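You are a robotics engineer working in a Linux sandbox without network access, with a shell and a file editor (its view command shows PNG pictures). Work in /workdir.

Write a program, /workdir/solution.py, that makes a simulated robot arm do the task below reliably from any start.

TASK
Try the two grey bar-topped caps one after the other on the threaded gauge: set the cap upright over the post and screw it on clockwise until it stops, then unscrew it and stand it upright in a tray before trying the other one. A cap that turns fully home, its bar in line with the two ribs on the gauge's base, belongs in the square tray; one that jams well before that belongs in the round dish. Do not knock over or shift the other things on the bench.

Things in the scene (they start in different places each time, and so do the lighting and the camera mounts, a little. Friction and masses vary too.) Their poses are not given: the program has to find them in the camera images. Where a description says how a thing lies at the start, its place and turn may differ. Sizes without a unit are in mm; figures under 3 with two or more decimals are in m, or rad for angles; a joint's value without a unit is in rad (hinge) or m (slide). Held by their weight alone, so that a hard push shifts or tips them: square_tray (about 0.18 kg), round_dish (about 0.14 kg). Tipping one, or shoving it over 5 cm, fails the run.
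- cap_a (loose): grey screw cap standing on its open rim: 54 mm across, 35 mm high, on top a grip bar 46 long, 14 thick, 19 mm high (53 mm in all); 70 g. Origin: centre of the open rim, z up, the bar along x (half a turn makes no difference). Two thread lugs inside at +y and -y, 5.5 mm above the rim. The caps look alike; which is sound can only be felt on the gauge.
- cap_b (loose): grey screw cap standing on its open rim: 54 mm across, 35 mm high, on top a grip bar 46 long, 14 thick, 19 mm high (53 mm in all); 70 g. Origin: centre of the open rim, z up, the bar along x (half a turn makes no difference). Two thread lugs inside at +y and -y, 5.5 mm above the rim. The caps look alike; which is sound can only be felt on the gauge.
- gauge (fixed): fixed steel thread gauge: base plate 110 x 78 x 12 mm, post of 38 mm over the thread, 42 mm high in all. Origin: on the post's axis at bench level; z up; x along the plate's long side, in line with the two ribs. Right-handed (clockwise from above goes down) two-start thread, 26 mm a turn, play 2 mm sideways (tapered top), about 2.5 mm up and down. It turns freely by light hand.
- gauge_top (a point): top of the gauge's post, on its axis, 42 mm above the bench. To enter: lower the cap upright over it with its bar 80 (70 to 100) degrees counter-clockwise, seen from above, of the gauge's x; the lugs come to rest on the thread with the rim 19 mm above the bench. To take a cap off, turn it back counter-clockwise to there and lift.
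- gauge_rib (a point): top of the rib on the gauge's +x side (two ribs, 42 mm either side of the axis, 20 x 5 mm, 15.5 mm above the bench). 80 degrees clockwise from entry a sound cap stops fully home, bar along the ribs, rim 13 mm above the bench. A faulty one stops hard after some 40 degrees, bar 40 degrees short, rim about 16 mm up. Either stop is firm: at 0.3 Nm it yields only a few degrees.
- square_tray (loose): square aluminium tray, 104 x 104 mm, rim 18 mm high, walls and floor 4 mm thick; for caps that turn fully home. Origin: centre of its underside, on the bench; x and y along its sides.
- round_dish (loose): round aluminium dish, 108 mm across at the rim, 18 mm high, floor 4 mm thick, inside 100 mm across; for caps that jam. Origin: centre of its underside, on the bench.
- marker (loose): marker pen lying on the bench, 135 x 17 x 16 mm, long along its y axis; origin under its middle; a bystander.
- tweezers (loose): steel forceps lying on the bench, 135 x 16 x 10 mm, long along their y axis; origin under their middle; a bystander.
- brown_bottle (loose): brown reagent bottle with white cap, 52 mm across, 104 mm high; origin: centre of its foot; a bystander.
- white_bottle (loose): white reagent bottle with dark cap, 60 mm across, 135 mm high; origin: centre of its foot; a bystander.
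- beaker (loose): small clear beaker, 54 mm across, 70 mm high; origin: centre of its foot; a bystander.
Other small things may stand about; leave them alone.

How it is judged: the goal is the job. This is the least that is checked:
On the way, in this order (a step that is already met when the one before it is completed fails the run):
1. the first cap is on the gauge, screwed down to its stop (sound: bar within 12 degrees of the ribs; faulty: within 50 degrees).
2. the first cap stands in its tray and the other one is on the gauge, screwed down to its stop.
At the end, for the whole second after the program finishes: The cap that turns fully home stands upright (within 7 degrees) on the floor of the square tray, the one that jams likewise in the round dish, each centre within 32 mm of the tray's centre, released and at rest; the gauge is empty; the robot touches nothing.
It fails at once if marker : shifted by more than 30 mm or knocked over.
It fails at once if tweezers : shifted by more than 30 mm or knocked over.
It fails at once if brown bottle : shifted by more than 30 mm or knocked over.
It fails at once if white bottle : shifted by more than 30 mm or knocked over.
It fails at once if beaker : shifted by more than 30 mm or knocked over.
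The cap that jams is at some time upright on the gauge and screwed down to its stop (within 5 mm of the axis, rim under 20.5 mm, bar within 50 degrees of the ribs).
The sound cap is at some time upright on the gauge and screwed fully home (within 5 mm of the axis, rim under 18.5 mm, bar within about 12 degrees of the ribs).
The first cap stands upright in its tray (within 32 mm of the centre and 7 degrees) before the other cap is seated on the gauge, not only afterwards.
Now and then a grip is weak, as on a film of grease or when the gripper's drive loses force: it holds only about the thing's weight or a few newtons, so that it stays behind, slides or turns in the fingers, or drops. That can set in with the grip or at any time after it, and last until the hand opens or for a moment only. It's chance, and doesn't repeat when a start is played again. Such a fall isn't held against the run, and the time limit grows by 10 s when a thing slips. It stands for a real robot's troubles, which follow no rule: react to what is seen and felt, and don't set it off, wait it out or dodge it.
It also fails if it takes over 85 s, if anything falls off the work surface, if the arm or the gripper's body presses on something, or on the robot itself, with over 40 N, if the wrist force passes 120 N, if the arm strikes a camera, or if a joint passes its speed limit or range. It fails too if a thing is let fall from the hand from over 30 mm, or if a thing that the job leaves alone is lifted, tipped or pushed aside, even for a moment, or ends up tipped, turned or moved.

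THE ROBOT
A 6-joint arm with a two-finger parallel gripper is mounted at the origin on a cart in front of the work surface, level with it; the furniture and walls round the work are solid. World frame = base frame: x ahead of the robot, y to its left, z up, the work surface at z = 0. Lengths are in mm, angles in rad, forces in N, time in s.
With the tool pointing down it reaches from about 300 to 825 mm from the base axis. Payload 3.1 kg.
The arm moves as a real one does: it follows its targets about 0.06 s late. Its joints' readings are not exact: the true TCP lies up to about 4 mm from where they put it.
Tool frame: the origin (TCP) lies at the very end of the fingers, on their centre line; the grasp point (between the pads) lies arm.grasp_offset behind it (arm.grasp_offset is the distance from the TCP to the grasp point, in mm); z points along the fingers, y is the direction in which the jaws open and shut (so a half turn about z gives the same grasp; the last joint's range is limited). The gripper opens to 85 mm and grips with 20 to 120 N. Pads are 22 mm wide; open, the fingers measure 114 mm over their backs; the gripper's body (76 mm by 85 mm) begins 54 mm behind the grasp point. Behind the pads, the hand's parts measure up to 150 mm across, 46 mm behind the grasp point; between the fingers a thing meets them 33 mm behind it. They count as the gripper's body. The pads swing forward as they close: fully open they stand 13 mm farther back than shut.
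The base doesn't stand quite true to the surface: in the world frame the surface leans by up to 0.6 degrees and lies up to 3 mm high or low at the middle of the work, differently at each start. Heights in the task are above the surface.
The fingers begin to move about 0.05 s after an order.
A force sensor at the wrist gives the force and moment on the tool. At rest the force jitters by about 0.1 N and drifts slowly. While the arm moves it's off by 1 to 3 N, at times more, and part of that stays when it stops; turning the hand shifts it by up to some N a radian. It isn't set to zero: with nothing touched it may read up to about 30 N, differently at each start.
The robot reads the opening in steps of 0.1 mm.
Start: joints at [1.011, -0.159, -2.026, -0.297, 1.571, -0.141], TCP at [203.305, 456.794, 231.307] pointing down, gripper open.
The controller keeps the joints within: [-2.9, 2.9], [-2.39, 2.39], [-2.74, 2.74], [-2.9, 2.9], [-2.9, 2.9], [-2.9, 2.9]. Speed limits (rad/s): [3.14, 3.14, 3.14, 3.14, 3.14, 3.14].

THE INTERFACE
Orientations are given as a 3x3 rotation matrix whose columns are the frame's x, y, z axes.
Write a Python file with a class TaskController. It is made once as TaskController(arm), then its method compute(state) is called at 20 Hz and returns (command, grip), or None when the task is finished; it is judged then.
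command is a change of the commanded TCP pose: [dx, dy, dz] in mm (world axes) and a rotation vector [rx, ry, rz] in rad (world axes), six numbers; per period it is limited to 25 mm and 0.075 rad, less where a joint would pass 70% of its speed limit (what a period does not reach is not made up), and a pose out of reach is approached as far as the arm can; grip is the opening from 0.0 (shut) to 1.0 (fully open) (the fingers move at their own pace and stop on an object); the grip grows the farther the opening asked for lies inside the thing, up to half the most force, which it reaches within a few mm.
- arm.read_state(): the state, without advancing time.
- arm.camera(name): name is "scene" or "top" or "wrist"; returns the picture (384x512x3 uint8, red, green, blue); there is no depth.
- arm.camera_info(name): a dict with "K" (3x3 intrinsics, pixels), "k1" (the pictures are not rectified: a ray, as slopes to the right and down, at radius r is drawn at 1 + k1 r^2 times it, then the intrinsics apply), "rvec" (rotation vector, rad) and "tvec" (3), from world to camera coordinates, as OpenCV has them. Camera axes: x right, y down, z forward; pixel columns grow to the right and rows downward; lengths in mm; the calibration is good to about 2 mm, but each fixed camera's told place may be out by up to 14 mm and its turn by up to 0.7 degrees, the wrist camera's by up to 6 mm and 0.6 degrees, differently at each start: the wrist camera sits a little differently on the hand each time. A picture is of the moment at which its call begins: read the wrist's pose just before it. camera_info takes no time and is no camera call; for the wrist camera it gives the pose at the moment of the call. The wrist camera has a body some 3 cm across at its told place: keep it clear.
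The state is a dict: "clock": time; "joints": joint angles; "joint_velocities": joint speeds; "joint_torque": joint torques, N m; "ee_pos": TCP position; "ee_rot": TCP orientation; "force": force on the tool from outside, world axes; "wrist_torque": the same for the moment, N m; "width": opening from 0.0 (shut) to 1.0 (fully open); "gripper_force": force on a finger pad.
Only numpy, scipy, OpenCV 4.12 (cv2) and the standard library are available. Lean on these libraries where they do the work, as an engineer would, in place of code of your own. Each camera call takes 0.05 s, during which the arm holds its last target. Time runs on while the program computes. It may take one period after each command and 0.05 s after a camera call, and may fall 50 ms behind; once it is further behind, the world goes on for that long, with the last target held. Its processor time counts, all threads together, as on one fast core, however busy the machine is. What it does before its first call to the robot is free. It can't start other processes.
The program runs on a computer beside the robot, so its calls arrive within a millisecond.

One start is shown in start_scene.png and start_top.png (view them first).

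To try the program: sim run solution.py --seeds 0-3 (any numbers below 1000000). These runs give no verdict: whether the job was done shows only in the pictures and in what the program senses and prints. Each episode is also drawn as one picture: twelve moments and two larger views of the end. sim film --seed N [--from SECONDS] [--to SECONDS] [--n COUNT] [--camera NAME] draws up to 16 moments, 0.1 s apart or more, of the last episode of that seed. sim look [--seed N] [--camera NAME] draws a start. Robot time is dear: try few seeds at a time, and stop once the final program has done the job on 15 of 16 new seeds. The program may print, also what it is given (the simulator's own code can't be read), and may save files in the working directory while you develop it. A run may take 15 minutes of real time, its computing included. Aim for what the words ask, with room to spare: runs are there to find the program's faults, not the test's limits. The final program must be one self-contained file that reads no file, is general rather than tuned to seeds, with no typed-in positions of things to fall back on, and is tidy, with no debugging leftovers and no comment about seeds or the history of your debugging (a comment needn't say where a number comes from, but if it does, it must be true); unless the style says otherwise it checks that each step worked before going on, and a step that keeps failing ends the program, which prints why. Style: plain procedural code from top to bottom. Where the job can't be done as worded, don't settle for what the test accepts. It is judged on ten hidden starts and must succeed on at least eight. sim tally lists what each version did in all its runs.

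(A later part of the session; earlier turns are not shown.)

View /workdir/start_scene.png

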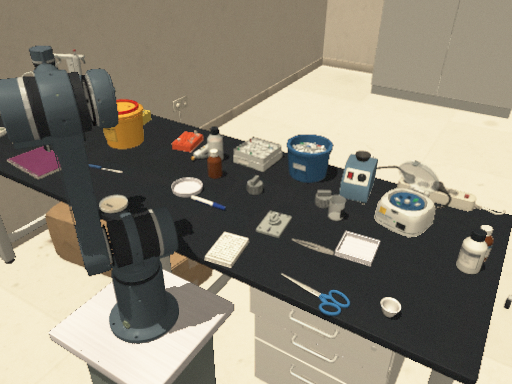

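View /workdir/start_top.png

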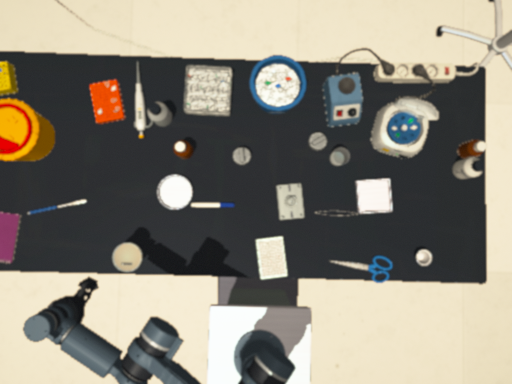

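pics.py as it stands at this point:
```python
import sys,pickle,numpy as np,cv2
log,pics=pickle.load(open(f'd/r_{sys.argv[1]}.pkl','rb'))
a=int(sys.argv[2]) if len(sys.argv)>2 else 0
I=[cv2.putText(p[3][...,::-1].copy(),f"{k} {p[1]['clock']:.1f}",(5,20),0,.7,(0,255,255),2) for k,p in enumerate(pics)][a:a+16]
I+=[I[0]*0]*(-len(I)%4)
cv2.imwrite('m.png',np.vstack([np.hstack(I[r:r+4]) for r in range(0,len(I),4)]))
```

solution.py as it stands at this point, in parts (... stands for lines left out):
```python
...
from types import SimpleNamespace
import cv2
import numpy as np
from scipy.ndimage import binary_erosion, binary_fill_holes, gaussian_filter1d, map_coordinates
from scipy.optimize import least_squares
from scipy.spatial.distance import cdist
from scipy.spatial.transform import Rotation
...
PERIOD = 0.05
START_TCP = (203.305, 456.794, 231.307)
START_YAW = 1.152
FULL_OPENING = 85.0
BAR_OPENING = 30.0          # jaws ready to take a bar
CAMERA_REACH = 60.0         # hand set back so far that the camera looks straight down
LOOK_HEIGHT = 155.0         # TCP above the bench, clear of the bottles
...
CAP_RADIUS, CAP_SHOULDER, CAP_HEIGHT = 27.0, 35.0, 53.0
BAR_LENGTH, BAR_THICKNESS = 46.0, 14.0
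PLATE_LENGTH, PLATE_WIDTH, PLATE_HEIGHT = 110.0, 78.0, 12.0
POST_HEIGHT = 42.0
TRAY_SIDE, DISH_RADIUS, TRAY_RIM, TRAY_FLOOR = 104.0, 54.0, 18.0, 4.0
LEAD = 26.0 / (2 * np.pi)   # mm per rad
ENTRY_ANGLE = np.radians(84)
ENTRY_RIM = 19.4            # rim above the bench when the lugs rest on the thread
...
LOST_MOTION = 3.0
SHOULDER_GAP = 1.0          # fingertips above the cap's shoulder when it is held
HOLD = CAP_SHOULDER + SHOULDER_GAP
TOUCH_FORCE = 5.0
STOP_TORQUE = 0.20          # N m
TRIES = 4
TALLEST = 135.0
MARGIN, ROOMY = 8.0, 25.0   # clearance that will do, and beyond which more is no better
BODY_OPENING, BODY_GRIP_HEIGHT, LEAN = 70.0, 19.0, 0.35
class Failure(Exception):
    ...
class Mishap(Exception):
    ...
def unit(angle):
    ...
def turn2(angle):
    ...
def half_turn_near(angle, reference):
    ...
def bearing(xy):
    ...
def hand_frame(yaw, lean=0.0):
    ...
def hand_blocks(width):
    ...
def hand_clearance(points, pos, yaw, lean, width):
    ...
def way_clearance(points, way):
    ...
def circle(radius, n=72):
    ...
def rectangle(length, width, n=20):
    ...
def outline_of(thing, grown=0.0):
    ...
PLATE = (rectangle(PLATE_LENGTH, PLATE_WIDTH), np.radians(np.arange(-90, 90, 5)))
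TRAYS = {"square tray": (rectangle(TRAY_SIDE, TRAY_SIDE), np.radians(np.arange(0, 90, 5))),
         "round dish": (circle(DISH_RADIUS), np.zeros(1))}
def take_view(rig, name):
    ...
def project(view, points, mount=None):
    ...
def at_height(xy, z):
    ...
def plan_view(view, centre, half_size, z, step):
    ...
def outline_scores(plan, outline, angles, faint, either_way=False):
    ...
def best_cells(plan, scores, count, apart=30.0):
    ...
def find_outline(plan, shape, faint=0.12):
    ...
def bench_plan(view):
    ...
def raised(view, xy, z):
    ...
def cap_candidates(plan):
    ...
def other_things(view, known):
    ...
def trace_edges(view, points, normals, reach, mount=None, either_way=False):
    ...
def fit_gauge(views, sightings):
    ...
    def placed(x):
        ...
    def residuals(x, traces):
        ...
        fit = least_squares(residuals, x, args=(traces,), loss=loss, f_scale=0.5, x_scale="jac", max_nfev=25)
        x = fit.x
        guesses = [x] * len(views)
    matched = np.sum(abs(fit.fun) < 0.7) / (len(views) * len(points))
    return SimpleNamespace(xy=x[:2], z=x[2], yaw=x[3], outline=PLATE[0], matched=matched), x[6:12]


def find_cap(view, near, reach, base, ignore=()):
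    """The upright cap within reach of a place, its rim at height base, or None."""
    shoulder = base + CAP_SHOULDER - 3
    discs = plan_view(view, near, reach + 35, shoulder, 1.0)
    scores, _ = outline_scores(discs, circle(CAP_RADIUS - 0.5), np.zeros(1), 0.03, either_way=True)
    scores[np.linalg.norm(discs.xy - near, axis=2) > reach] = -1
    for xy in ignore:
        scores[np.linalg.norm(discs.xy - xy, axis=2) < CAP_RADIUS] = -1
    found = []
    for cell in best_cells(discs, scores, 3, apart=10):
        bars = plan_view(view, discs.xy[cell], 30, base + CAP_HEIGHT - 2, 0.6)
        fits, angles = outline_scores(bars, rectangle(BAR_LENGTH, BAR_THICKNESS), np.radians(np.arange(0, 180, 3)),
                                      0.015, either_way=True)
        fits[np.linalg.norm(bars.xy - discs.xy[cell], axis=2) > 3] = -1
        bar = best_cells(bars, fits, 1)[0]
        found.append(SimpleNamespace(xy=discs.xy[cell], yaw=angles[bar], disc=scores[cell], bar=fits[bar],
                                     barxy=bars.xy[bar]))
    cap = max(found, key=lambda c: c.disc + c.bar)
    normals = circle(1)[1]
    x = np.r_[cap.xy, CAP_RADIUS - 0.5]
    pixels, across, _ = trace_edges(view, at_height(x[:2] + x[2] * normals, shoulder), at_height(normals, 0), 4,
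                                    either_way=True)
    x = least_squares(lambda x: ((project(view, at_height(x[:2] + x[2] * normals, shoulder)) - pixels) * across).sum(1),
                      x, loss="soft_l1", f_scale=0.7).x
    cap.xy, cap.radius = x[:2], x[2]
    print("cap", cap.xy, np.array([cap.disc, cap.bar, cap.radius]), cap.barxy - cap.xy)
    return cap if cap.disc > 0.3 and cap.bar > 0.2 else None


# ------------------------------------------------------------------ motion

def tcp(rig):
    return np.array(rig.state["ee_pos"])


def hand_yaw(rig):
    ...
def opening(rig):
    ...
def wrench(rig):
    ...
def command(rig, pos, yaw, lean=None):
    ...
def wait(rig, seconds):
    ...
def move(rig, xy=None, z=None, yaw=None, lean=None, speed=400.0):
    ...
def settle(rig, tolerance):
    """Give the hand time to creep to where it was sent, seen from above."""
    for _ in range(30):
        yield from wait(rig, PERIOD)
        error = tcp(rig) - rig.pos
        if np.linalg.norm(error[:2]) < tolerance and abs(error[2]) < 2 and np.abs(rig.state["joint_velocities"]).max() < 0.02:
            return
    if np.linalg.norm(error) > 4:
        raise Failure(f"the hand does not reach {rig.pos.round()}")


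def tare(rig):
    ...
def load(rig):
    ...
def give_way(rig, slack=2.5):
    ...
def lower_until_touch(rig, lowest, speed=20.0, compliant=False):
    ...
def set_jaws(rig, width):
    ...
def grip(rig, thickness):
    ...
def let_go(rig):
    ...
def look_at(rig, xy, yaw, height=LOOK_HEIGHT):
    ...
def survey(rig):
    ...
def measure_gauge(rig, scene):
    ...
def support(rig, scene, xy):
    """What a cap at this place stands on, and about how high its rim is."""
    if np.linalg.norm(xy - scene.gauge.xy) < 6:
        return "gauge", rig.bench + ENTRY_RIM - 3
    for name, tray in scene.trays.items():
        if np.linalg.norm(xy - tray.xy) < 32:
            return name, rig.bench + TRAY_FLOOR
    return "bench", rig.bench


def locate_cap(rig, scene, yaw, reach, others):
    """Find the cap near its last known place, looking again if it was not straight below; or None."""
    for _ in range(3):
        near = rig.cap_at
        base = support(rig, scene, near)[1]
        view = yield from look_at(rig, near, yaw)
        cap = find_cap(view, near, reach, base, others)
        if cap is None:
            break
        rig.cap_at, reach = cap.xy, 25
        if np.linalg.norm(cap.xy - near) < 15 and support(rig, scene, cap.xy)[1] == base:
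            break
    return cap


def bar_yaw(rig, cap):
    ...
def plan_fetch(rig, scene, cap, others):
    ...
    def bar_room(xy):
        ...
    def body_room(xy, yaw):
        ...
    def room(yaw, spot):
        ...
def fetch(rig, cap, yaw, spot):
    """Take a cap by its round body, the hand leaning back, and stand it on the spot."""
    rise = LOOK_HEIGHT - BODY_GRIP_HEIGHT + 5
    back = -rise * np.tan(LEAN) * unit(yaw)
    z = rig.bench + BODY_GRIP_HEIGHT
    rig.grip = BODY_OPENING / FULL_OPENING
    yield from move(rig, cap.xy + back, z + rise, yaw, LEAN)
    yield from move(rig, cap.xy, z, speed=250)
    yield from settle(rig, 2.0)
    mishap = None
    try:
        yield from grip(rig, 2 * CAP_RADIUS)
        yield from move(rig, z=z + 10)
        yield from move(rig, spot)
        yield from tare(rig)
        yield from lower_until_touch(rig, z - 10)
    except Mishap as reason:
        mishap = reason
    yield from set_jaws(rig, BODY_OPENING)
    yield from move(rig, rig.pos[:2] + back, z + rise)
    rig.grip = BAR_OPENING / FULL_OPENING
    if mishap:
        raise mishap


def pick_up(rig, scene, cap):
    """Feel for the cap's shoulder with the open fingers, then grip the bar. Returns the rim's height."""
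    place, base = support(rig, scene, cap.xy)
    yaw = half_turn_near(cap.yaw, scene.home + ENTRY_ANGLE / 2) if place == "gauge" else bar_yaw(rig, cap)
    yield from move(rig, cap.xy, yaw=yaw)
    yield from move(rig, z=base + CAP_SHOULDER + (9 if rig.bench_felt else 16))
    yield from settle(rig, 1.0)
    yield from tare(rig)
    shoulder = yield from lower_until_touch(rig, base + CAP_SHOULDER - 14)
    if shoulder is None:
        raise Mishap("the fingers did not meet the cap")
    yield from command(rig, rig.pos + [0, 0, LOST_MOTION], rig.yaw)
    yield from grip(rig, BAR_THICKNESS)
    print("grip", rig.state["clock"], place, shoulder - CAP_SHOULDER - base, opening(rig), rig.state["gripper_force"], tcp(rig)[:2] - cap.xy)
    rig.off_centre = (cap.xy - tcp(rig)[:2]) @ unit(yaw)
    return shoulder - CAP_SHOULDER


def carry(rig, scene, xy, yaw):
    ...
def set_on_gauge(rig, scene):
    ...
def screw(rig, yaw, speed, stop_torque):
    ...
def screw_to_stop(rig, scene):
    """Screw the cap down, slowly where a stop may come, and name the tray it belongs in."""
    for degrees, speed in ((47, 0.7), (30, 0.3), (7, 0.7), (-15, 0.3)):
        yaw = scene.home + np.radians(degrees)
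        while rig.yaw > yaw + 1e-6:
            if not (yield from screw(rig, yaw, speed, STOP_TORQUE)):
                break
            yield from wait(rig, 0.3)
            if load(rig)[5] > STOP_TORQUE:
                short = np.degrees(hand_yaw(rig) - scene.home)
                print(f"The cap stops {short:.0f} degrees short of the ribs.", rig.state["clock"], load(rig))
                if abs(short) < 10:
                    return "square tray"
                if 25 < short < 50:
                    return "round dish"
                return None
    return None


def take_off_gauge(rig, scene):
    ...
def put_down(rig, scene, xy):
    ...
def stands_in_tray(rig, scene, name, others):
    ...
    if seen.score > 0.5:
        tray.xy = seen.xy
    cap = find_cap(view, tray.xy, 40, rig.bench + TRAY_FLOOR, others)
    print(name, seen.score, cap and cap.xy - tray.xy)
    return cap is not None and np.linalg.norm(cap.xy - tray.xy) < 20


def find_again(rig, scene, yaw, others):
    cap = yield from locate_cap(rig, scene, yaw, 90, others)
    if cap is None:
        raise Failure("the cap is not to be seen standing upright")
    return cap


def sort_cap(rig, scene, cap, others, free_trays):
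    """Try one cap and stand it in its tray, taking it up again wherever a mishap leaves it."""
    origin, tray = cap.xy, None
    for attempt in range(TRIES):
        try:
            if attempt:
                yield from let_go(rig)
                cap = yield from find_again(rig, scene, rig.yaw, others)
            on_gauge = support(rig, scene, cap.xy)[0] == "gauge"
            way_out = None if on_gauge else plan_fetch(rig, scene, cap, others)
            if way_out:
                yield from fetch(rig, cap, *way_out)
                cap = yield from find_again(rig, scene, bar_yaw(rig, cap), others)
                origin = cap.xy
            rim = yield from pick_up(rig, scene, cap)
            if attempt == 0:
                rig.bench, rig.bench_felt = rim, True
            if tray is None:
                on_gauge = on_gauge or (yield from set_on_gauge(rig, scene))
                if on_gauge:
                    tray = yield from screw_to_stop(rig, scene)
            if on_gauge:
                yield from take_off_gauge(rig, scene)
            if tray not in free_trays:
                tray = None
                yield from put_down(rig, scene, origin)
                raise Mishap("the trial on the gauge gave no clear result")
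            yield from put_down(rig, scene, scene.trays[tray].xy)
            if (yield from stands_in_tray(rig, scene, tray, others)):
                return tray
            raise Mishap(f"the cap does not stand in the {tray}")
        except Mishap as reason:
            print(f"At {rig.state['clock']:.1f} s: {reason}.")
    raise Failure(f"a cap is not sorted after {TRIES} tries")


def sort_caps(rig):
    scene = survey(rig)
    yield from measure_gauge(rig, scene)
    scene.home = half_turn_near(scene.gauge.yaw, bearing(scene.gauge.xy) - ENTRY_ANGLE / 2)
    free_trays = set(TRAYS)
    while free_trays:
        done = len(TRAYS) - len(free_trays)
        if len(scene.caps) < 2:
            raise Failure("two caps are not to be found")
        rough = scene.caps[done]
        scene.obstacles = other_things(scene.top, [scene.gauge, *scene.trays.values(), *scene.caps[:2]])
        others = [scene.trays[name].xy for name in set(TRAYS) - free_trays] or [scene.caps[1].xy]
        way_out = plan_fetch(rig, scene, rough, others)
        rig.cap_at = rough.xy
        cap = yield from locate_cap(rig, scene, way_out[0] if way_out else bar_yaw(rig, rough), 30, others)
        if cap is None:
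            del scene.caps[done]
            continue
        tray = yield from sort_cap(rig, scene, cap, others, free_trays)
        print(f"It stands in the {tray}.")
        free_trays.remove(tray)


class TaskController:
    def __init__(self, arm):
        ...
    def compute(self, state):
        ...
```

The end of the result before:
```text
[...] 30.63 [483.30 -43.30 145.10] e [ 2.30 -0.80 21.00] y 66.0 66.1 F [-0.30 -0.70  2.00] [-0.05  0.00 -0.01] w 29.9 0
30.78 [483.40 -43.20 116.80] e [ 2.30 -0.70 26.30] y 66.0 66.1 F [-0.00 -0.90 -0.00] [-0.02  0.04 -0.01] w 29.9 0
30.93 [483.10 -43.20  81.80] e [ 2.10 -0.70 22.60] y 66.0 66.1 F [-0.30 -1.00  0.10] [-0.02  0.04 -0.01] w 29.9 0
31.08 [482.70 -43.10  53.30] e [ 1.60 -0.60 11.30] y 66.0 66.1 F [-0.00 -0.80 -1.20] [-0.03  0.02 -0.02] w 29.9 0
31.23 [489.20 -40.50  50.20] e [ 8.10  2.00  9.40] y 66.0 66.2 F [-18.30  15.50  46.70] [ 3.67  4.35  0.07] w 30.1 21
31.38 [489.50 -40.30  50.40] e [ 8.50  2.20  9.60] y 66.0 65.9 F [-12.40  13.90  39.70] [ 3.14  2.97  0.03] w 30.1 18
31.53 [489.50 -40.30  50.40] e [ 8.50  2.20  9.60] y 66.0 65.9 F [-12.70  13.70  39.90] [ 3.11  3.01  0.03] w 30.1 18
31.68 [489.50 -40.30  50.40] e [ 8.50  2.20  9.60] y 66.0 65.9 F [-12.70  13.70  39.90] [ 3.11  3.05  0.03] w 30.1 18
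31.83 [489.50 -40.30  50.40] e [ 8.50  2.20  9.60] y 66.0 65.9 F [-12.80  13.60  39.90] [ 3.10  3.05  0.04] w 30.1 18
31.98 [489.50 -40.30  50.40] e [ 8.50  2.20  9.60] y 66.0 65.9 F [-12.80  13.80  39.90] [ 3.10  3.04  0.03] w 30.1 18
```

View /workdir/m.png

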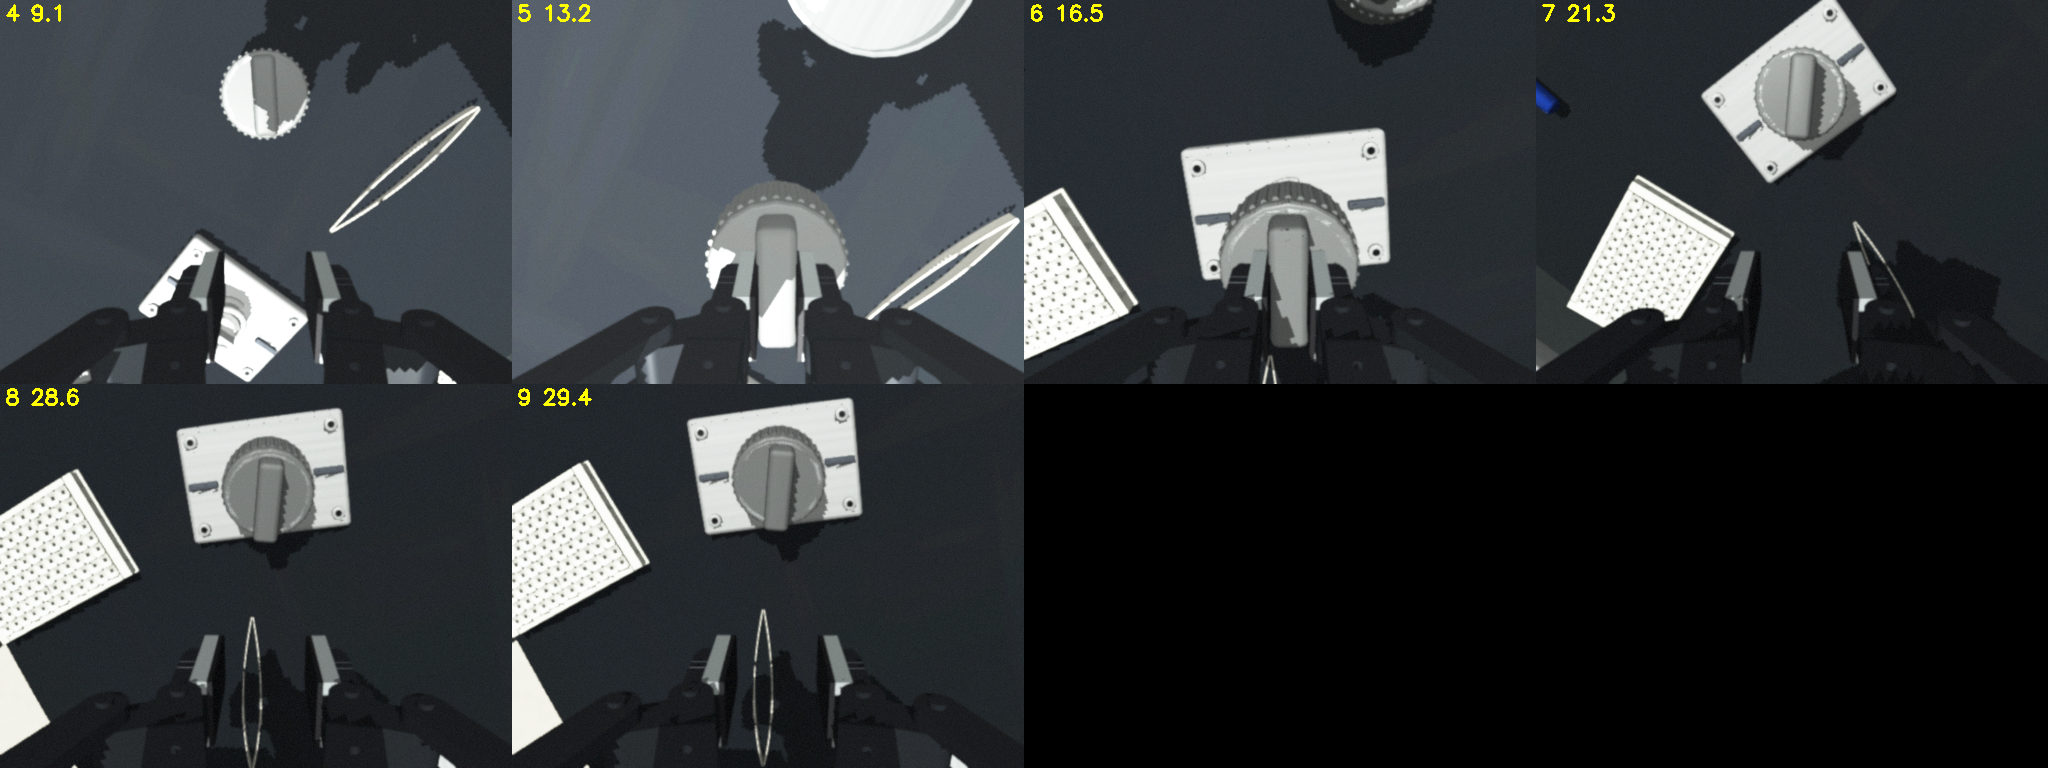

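```bash
cd /workdir; python3 - <<'E'
s=open('solution.py').read()
def sub(a,b,new):
    global s
    i=s.index(a);j=s.index(b,i);s=s[:i]+new+s[j:]
def rep(a,b):
    global s
    assert a in s,a
    s=s.replace(a,b)
rep("scene.gauge.xy) < 6:","scene.gauge.xy) < 20:")
rep("LEAD = 26","LUG_HEIGHT = 5.5\nLEAD = 26")
sub("def pick_up","def carry",'''def pick_up(rig, scene, cap, headroom):
    """Feel for the cap's shoulder with the open fingers, then grip the bar.

    A cap left at the gauge's entry may have tipped over its two lugs; it is
    gripped with the hand leaning alike and then stood upright. Returns how
    much higher than expected the cap stood.
    """
    place, base = support(rig, scene, cap.xy)
    yaw, lean = bar_yaw(rig, cap), 0.0
    if place == "gauge":
        yaw = half_turn_near(cap.yaw, scene.home + ENTRY_ANGLE / 2)
        tipped = (scene.gauge.xy - cap.xy) @ unit(yaw)
        if abs(tipped) > 4:
            lean = np.clip(tipped / (CAP_SHOULDER - LUG_HEIGHT), -LEAN, LEAN)
    yield from move(rig, cap.xy, yaw=yaw, lean=lean)
    yield from move(rig, z=base + CAP_SHOULDER + headroom)
    yield from settle(rig, 1.0)
    yield from tare(rig)
    shoulder = yield from lower_until_touch(rig, base + CAP_SHOULDER - 14)
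    if shoulder is None:
        raise Mishap("the fingers did not meet the cap")
    yield from command(rig, rig.pos + [0, 0, LOST_MOTION], rig.yaw)
    yield from grip(rig, BAR_THICKNESS)
    print("grip", rig.state["clock"], place, lean, shoulder - CAP_SHOULDER - base, opening(rig), rig.state["gripper_force"], tcp(rig)[:2] - cap.xy)
    rig.off_centre = (cap.xy - tcp(rig)[:2]) @ unit(yaw)
    if lean:
        yield from move(rig, scene.gauge.xy, lean=0.0)
    return shoulder - CAP_SHOULDER - base


''')
rep('''        raise Failure(f"the hand does not reach {rig.pos.round()}")''','''        rig.pos = rig.pos''')
rep('''    if np.linalg.norm(error) > 4:
        rig.pos = rig.pos''','''    if np.linalg.norm(error) > 4:
        raise Mishap(f"the hand stays {np.linalg.norm(error):.0f} mm from its target")''')
rep('''    yield from move(rig, cap.xy, z, speed=250)
    yield from settle(rig, 2.0)
    mishap = None
    try:
''','''    yield from move(rig, cap.xy, z, speed=250)
    mishap = None
    try:
        yield from settle(rig, 2.0)
''')
rep("if 25 < short < 50:","if 29 < short < 47:")
sub("def find_again","def sort_caps",'''def find_again(rig, scene, yaw, others):
    """Find a cap that has been let go: from close by, else from high enough to see all round."""
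    cap = yield from locate_cap(rig, scene, yaw, 70, others)
    if cap is None:
        view = yield from look_at(rig, rig.cap_at + 25 * unit(yaw), yaw, 300)
        cap = find_cap(view, rig.cap_at, 130, rig.bench, others, askew=8)
        if cap is not None:
            rig.cap_at = cap.xy
            cap = yield from locate_cap(rig, scene, yaw, 25, others, askew=8)
    if cap is None:
        raise Failure("the cap is not to be seen standing upright")
    return cap


def sort_cap(rig, scene, cap, others, free_trays):
    """Try one cap and stand it in its tray, taking it up again wherever a mishap leaves it."""
    origin, tray = cap.xy, None
    for attempt in range(TRIES):
        try:
            if attempt:
                yield from let_go(rig)
                cap = yield from find_again(rig, scene, rig.yaw, others)
            place = support(rig, scene, cap.xy)[0]
            if place == tray and (yield from stands_in_tray(rig, scene, tray, others)):
                return tray
            way_out = plan_fetch(rig, scene, cap, others) if place == "bench" else None
            if way_out:
                yield from fetch(rig, cap, *way_out)
                cap = yield from find_again(rig, scene, bar_yaw(rig, cap), others)
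                origin = cap.xy

            undisturbed = attempt == 0 or (place == "bench" and np.linalg.norm(cap.xy - origin) < 8)
            too_high = yield from pick_up(rig, scene, cap, 10 if undisturbed and rig.bench_felt else 17)
            if undisturbed:
                rig.bench, rig.bench_felt = rig.bench + too_high, True

            on_gauge = place == "gauge"
            if tray is None and not on_gauge and (undisturbed or too_high < 5):
                on_gauge = yield from set_on_gauge(rig, scene)
            if tray is None and on_gauge:
                verdict = yield from screw_to_stop(rig, scene)
                tray = verdict if verdict in free_trays else None
            if on_gauge:
                yield from take_off_gauge(rig, scene)
            if tray is None:
                yield from put_down(rig, scene, origin)
                raise Mishap("the cap gave no clear result and is set back for a fresh grip")

            yield from put_down(rig, scene, scene.trays[tray].xy)
            if (yield from stands_in_tray(rig, scene, tray, others)):
                return tray
            raise Mishap(f"the cap does not stand in the {tray}")
        except Mishap as reason:
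            print(f"At {rig.state['clock']:.1f} s: {reason}.")
    raise Failure(f"a cap is not sorted after {TRIES} tries")


''')
rep("TRIES = 4","TRIES = 5")
rep("def locate_cap(rig, scene, yaw, reach, others):","def locate_cap(rig, scene, yaw, reach, others, askew=3):")
rep("cap = find_cap(view, near, reach, base, others)","cap = find_cap(view, near, reach, base, others, askew)")
rep("def find_cap(view, near, reach, base, ignore=()):","def find_cap(view, near, reach, base, ignore, askew=3):")
rep("axis=2) > 3] = -1","axis=2) > askew] = -1")
open('solution.py','w').write(s)
E
(cat solution.py wrap.py; sed "s/__PLAN__/[('take_off_gauge',18,0),('put_down',6,150),('lower_until_touch',22,0)]/" inj.py) > dev1.py; sim run dev1.py --seeds 2,5
```

```text
seed 2: ran (36.8 s, 1.95 s of it while the program computed)
  peaks (forces smoothed over 0.04 s; joint_speed as a share of its limit): {'wrist_N': 10.05, 'joint_speed': 0.44}
  printed:
    TAG 9083
    gauge [484.18 -31.05] -6.6 1.0291666666666666 [-2.03 -4.3  -0.23 -0.   -0.   -0.  ]
    cap [ 528.84 -194.52] [ 0.76  0.7  27.27] [ 0.52 -0.83]
    grip 12.8167 bench 0.0 3.40210210677934 12.485245901639344 60.65288805635646 [-0.06  1.37]
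    carry False
    seat 18.5167 0.43794556617756086
    The cap stops 37 degrees short of the ribs. 20.3667 [-0.75  0.02  2.87  0.11  0.03  0.22]
    INJECT take_off_gauge 21.2167 [482.18 -32.58  51.72] 1.2253532194884535
    At 21.3 s: the jaws went from 12.5 to 16.8 mm.
    cap [480.42 -38.5 ] [ 0.68  0.84 26.42] [-0.87 -1.94]
    grip 27.0167 gauge 0.28308192391046444 2.029075982453005 12.485245901639344 61.14103674888611 [-0.86  0.16]
    carry False
    INJECT put_down 29.9167 [ 501.52 -114.24  101.87] 232.43624781032997
    At 30.0 s: the jaws went from 12.5 to 16.7 mm.
    cap [ 486.26 -100.33] [ 0.21  0.31 26.4 ] [1.39 0.99]
    cap [479.13 -44.26] [ 0.35  0.45 26.15] [4.32 3.72]
    cap [493.61 -43.18] [ 0.27  0.43 26.32] [-8.28 -0.07]
    Stopped: the cap is not to be seen standing upright
seed 5: ran (55.83 s, 3.88 s of it while the program computed)
  peaks (forces smoothed over 0.04 s; joint_speed as a share of its limit): {'wrist_N': 23.29, 'joint_speed': 0.44}
  printed:
    TAG 7314
    gauge [456.86  95.78] -5.1 1.0208333333333333 [-2.41  5.37  0.19  0.    0.    0.  ]
    cap [551.36  14.98] [ 0.69  0.71 26.96] [-1.56  0.74]
    grip 11.7833 bench 0.0 3.0888266893699363 12.485245901639344 61.40449690849891 [-0.75  0.28]
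    carry False
    seat 17.8333 0.43543873774542163
    The cap stops -3 degrees short of the ribs. 21.2833 [-1.1  -0.1   4.88 -0.03  0.43  0.29]
    INJECT take_off_gauge 22.1333 [455.26  95.3   50.27] 1.685187173289456
    At 22.2 s: the jaws went from 12.5 to 16.7 mm.
    cap [455.72  92.69] [ 0.71  0.81 26.65] [-0.9  -0.98]
    grip 28.15 gauge 0.0 -0.589978169928024 12.357845433255267 61.255317283503246 [-0.85 -0.27]
    carry False
    INJECT put_down 31.15 [454.38  12.48 103.44] 263.5183508133501
    At 31.2 s: the jaws went from 12.4 to 16.7 mm.
    cap [474.15 -13.21] [ 0.4   0.56 26.92] [-0.57  2.3 ]
    cap [467.96 -13.58] [ 0.39  0.37 26.03] [ 0.2  -0.24]
    At 38.5 s: the jaws shut to -0.0 mm instead of 14.
    cap [466.52 -25.55] [ 0.27  0.41 26.38] [-0.56  2.37]
    cap [466.9   -3.56] [ 0.34  0.53 26.87] [-0.15 -7.01]
    cap [468.84  -3.2 ] [ 0.31  0.53 27.14] [6.67 3.24]
    At 47.2 s: the jaws shut to -0.0 mm instead of 14.
    cap [455.23   5.29] [ 0.34  0.5  26.46] [ 0.01 -1.69]
    cap [470.47  -1.11] [ 0.33  0.63 26.7 ] [-1.04 -1.8 ]
    cap [454.9    5.31] [ 0.35  0.53 26.35] [ 0.57 -1.62]
    At 54.5 s: the jaws shut to 9.8 mm instead of 14.
    Stopped: a cap is not sorted after 5 tries
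seed 2 drawn, picture: /workdir/pics/film_24_2.png
seed 5 drawn, picture: /workdir/pics/film_24_5.png
2 run
```

```bash
cd /workdir; sim film --seed 2 --from 29.8 --to 31.3 --n 12 --camera wrist; sim film --seed 5 --from 31 --to 32.5 --n 12 --camera wrist;  python3 pics.py 9083 7; cp m.png m0.png; python3 pics.py 7314 7; python3 -c "
import cv2,numpy as np
cv2.imwrite('m.png',np.vstack([cv2.imread('m0.png')[:768],cv2.imread('m.png')[:768]]))"; ls -t pics | head -3
```

View /workdir/m.png

```text
picture: /workdir/pics/part_1_2.png
picture: /workdir/pics/part_2_5.png
part_2_5.png
part_1_2.png
film_24_5.png
```

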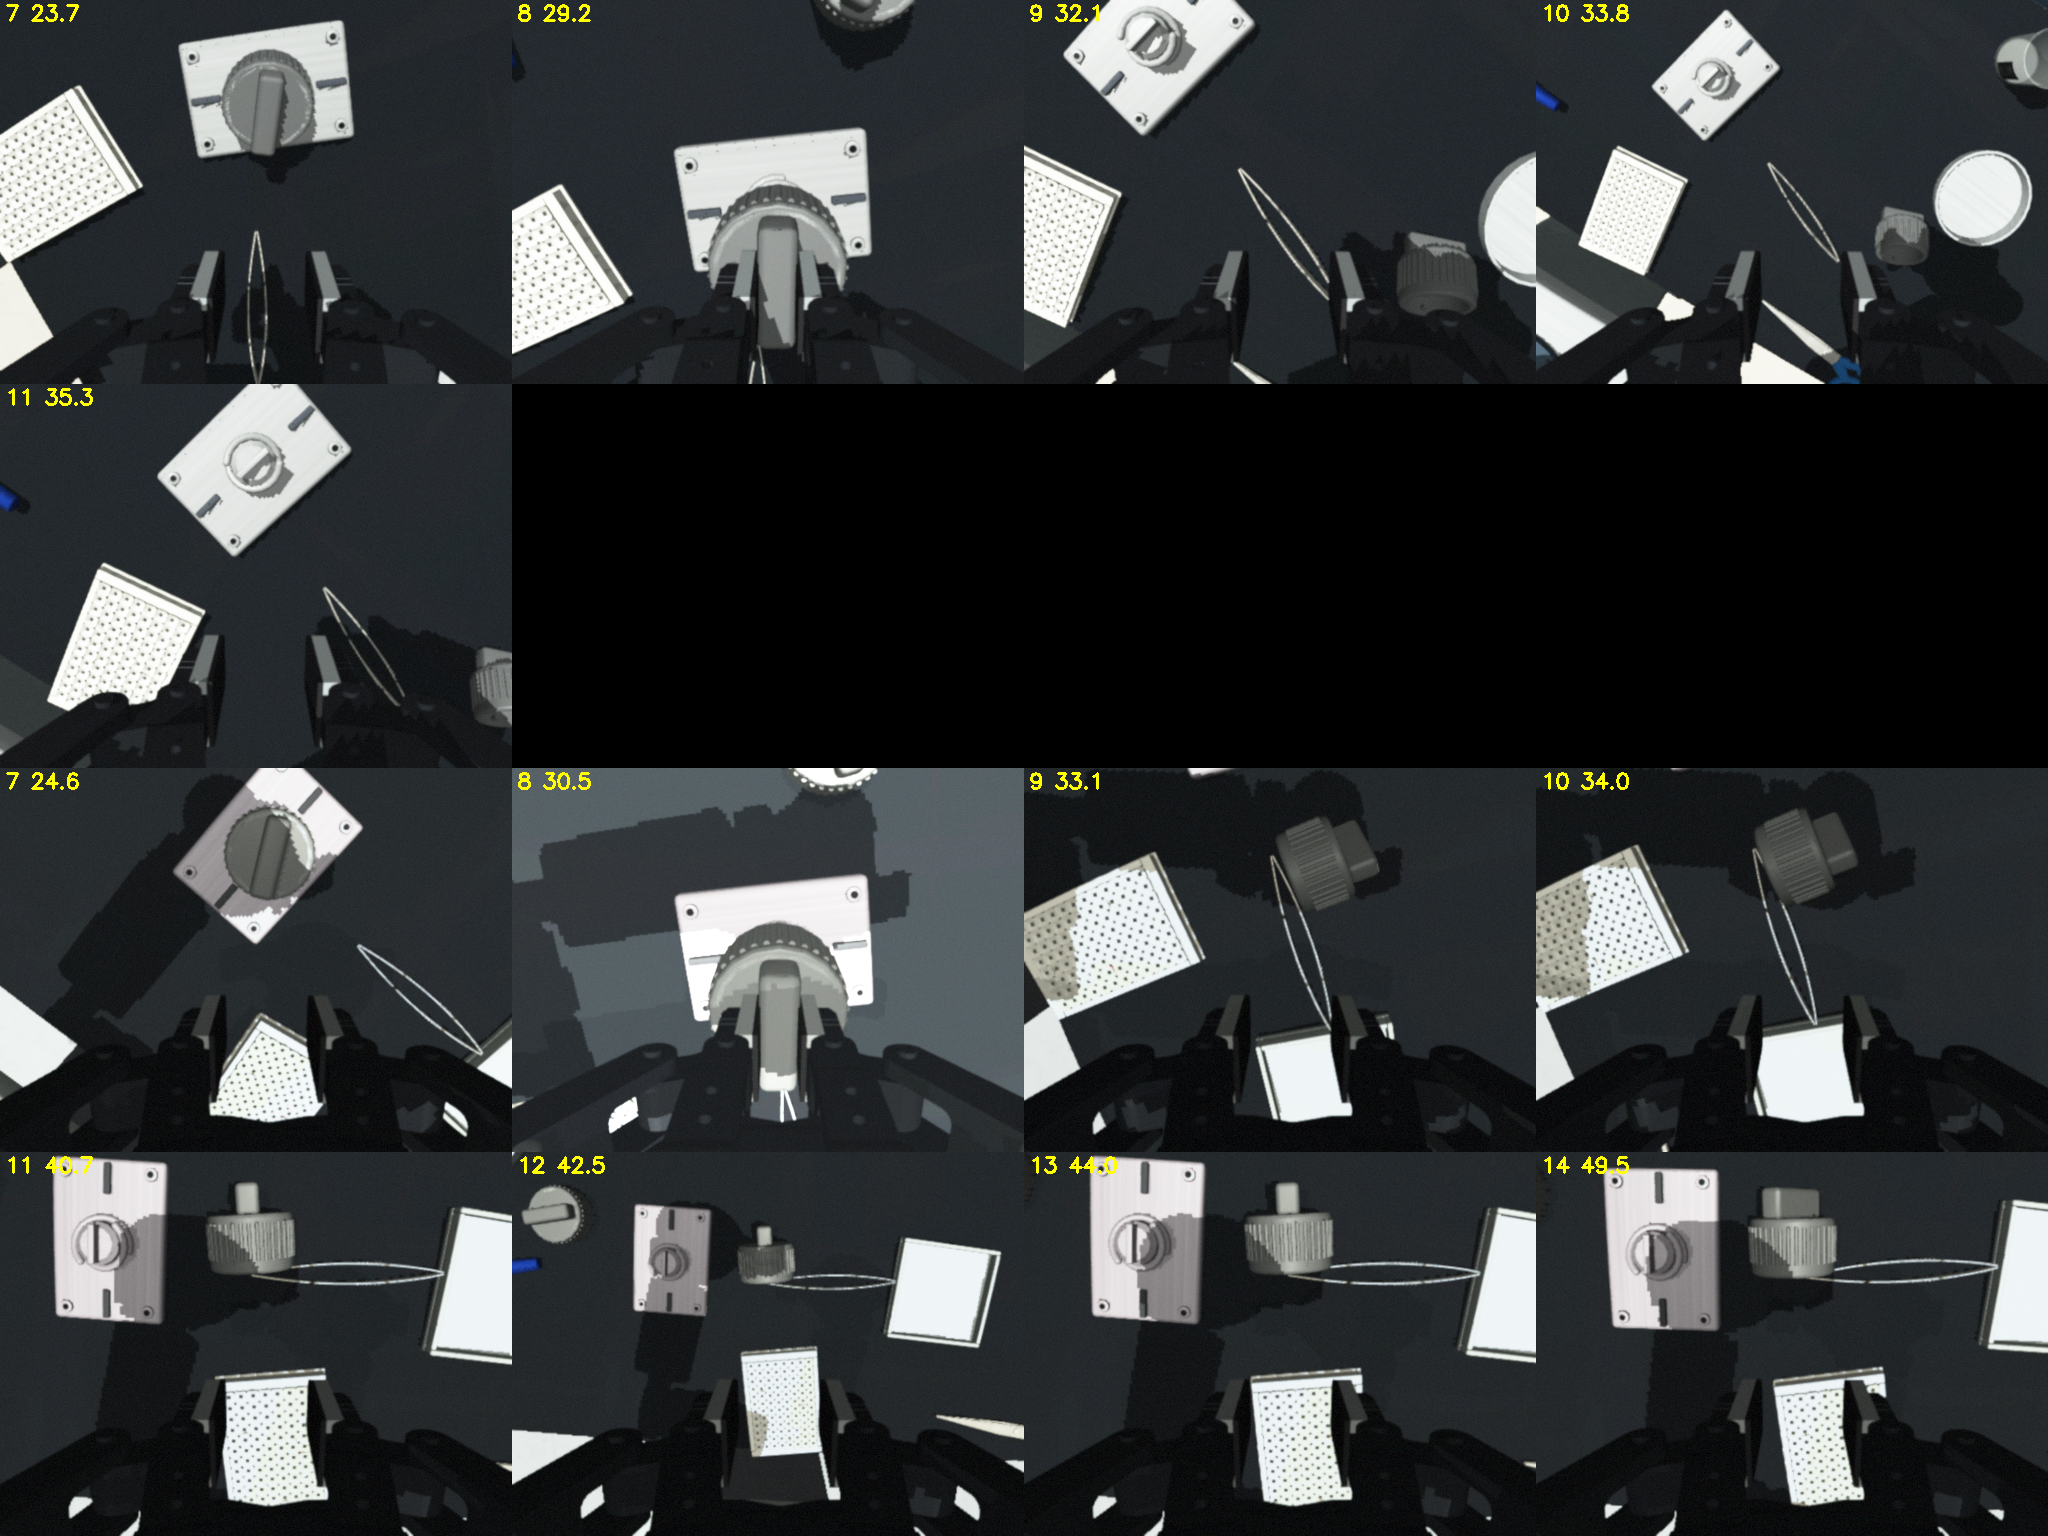

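```bash
cd /workdir; python3 - <<'E'
s=open('solution.py').read()
def sub(a,b,new):
    global s
    i=s.index(a);j=s.index(b,i);s=s[:i]+new+s[j:]
def rep(a,b):
    global s
    assert a in s,a
    s=s.replace(a,b)
rep("cap.disc > 0.3 and cap.bar > 0.2","cap.disc > 0.47 and cap.bar > 0.3")
rep("# ------------------------------------------------------------------ motion",'''def find_lying_cap(view, near, reach, base):
    """A cap on its side: the middle of its body and the direction of its bar end; or None.

    The body shows as a rectangle filled with the lengthwise lines of its knurling.
    """
    plan = plan_view(view, near, reach + 45, base + CAP_RADIUS + 8, 1.0)
    angles = np.radians(np.arange(0, 180, 6))
    knurls = np.mgrid[-10:11:2, -20:21:2].reshape(2, -1).T
    body = rectangle(CAP_SHOULDER, 2 * CAP_RADIUS, len(knurls) // 4)
    pattern = np.r_[body[0], knurls], np.r_[body[1], np.tile([0, 1], (len(knurls), 1))]
    scores, yaws = outline_scores(plan, pattern, angles, 0.015, either_way=True)
    scores[np.linalg.norm(plan.xy - near, axis=2) > reach] = -1
    cell = best_cells(plan, scores, 1)[0]
    xy, yaw = plan.xy[cell], yaws[cell]
    ends = [plan_view(view, xy + side * 27 * unit(yaw), 4, base + CAP_RADIUS, 1.0).image for side in (1, -1)]
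    own = np.median(plan_view(view, xy, 10, base + CAP_RADIUS, 1.0).image)
    unlike = [abs(np.log(np.median(end) + 10) - np.log(own + 10)) for end in ends]
    print("lying", xy, np.degrees(yaw), scores[cell], unlike)
    return SimpleNamespace(xy=xy, yaw=yaw + np.pi * np.argmin(unlike)) if scores[cell] > 0.3 else None


# ------------------------------------------------------------------ motion''')
open('solution.py','w').write(s)
E
cat > t_ly.py <<'E'
from solution import *
import pickle,time
def view(p):
    n,st,i,im,m,b=p
    class A:
        camera_info=lambda s,n:i
        camera=lambda s,n:im
    return take_view(SimpleNamespace(arm=A(),mount=m),n),b
T=[]
for tag,k,near,reach in[('9083',10,(500,-120),150),('7314',9,(455,10),70),('7314',10,(470,-13),25),('7314',11,(470,-13),25),('7314',12,(470,-13),150),('7314',14,(470,-13),25),('9083',7,(480,-40),70),('9083',11,(480,-40),70),('9083',3,(480,-40),130),('7314',4,(550,15),70),('7493',1,(467,90),130),('2756',1,(507,66),130)]:
    v,b=view(pickle.load(open(f'd/r_{tag}.pkl','rb'))[1][k]);t=time.time();print(tag,k)
    c=find_lying_cap(v,np.array(near,float),reach,b);t1=time.time();find_cap(v,np.array(near,float),reach,b,[]);print('  ',t1-t,time.time()-t1);im=v.image.copy()
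    if c:
        u=project(v,at_height(np.array([c.xy,c.xy+36*unit(c.yaw)]),b+27)).astype(int).tolist();cv2.arrowedLine(im,u[0],u[1],(255,0,0),1)
    T.append(im)
cv2.imwrite('m.png',np.vstack([np.hstack(T[r:r+4]) for r in (0,4,8)])[...,::-1])
E
python3 t_ly.py
```

View /workdir/m.png

```text
9083 10
lying [487. -45.] 174.0 0.4483636 [np.float64(0.5135616035848658), np.float64(0.5217249142240261)]
cap [491.26185133 -23.88841938] [ 0.33377755  0.38961717 26.6203311 ] [ 0.33814867 -2.51158062]
   1.2581799030303955 0.8277988433837891
7314 9
lying [467. -17.] 6.000000000000001 0.7312522 [np.float64(0.2231435513142097), np.float64(0.9444616088408515)]
cap [474.85725245 -14.75231618] [ 0.41584527  0.53204197 27.11924562] [-1.05725245  0.75231618]
   0.2820913791656494 0.7960598468780518
7314 10
lying [466. -17.] 6.000000000000001 0.66766834 [np.float64(0.20067069546215155), np.float64(0.9509762898620453)]
cap [467.41038482 -13.963138  ] [ 0.39552289  0.36803123 25.88601762] [ 0.78961518 -0.636862  ]
   0.16730308532714844 0.7982437610626221
7314 11
lying [463.  -4.] 6.000000000000001 0.6965457 [np.float64(0.2012495666794738), np.float64(1.5905099025485812)]
cap [456.6507681   -4.20104169] [ 0.29303432  0.44938293 26.63198116] [-1.4507681  -1.59895831]
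   0.15807318687438965 0.7892944812774658
7314 12
lying [463.  -4.] 6.000000000000001 0.5257546 [np.float64(0.7853533744266787), np.float64(0.5455111817538811)]
cap [492.94470901  78.3564082 ] [ 0.34015018  0.36682943 26.12097882] [ 1.05529099 -3.3564082 ]
   1.1982481479644775 0.8447840213775635
7314 14
lying [461.   4.] 0.0 0.7044644 [np.float64(0.3352072143146261), np.float64(1.5968591302272404)]
cap [455.30343995   5.19192011] [ 0.32632527  0.52771336 26.62829826] [ 0.69656005 -1.99192011]
   0.1667771339416504 0.7969863414764404
9083 7
lying [458. -43.] 72.0 0.39070964 [np.float64(0.02166149678117879), np.float64(1.0281606277174986)]
cap [481.56146049 -38.91999327] [ 0.59064049  0.5828616  27.05881593] [-1.96146049 -1.28000673]
   0.2804603576660156 0.7886519432067871
9083 11
lying [533.   4.] 36.0 0.40911704 [np.float64(0.5998152407677262), np.float64(0.2781256857315624)]
cap [493.16125054 -22.29944463] [ 0.30371657  0.44826353 26.20366183] [-2.56125054 -0.90055537]
   0.28285813331604004 0.8026285171508789
9083 3
lying [ 446. -129.] 102.0 0.39987478 [np.float64(0.029852963149681333), np.float64(0.3448404862917296)]
cap [476.09638482 -40.29498506] [ 0.32840422  0.44914183 25.88146336] [ 0.50361518 -1.50501494]
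   1.1725444793701172 0.8324429988861084
7314 4
lying [549.  23.] 119.99999999999999 0.2664978 [np.float64(1.2297253004283508), np.float64(0.01263174690590052)]
cap [550.66582436  15.13037926] [ 0.72242355  0.73597896 26.89280276] [-0.66582436  1.06962074]
   0.29081273078918457 0.7880165576934814
7493 1
lying [497.  79.] 168.0 0.4037961 [np.float64(0.01263174690590052), np.float64(1.36948724280351)]
cap [445.54341915 111.06549647] [ 0.30309287  0.51923072 26.51793064] [1.85658085 0.53450353]
   1.1605758666992188 0.8576550483703613
2756 1
lying [507.  54.] 168.0 0.3881351 [np.float64(0.15207814022528598), np.float64(0.16444943202783335)]
cap [553.13454766 -56.83163338] [ 0.41957846  0.43891186 26.02474968] [-3.13454766  1.83163338]
   1.1359963417053223 0.8286435604095459
```

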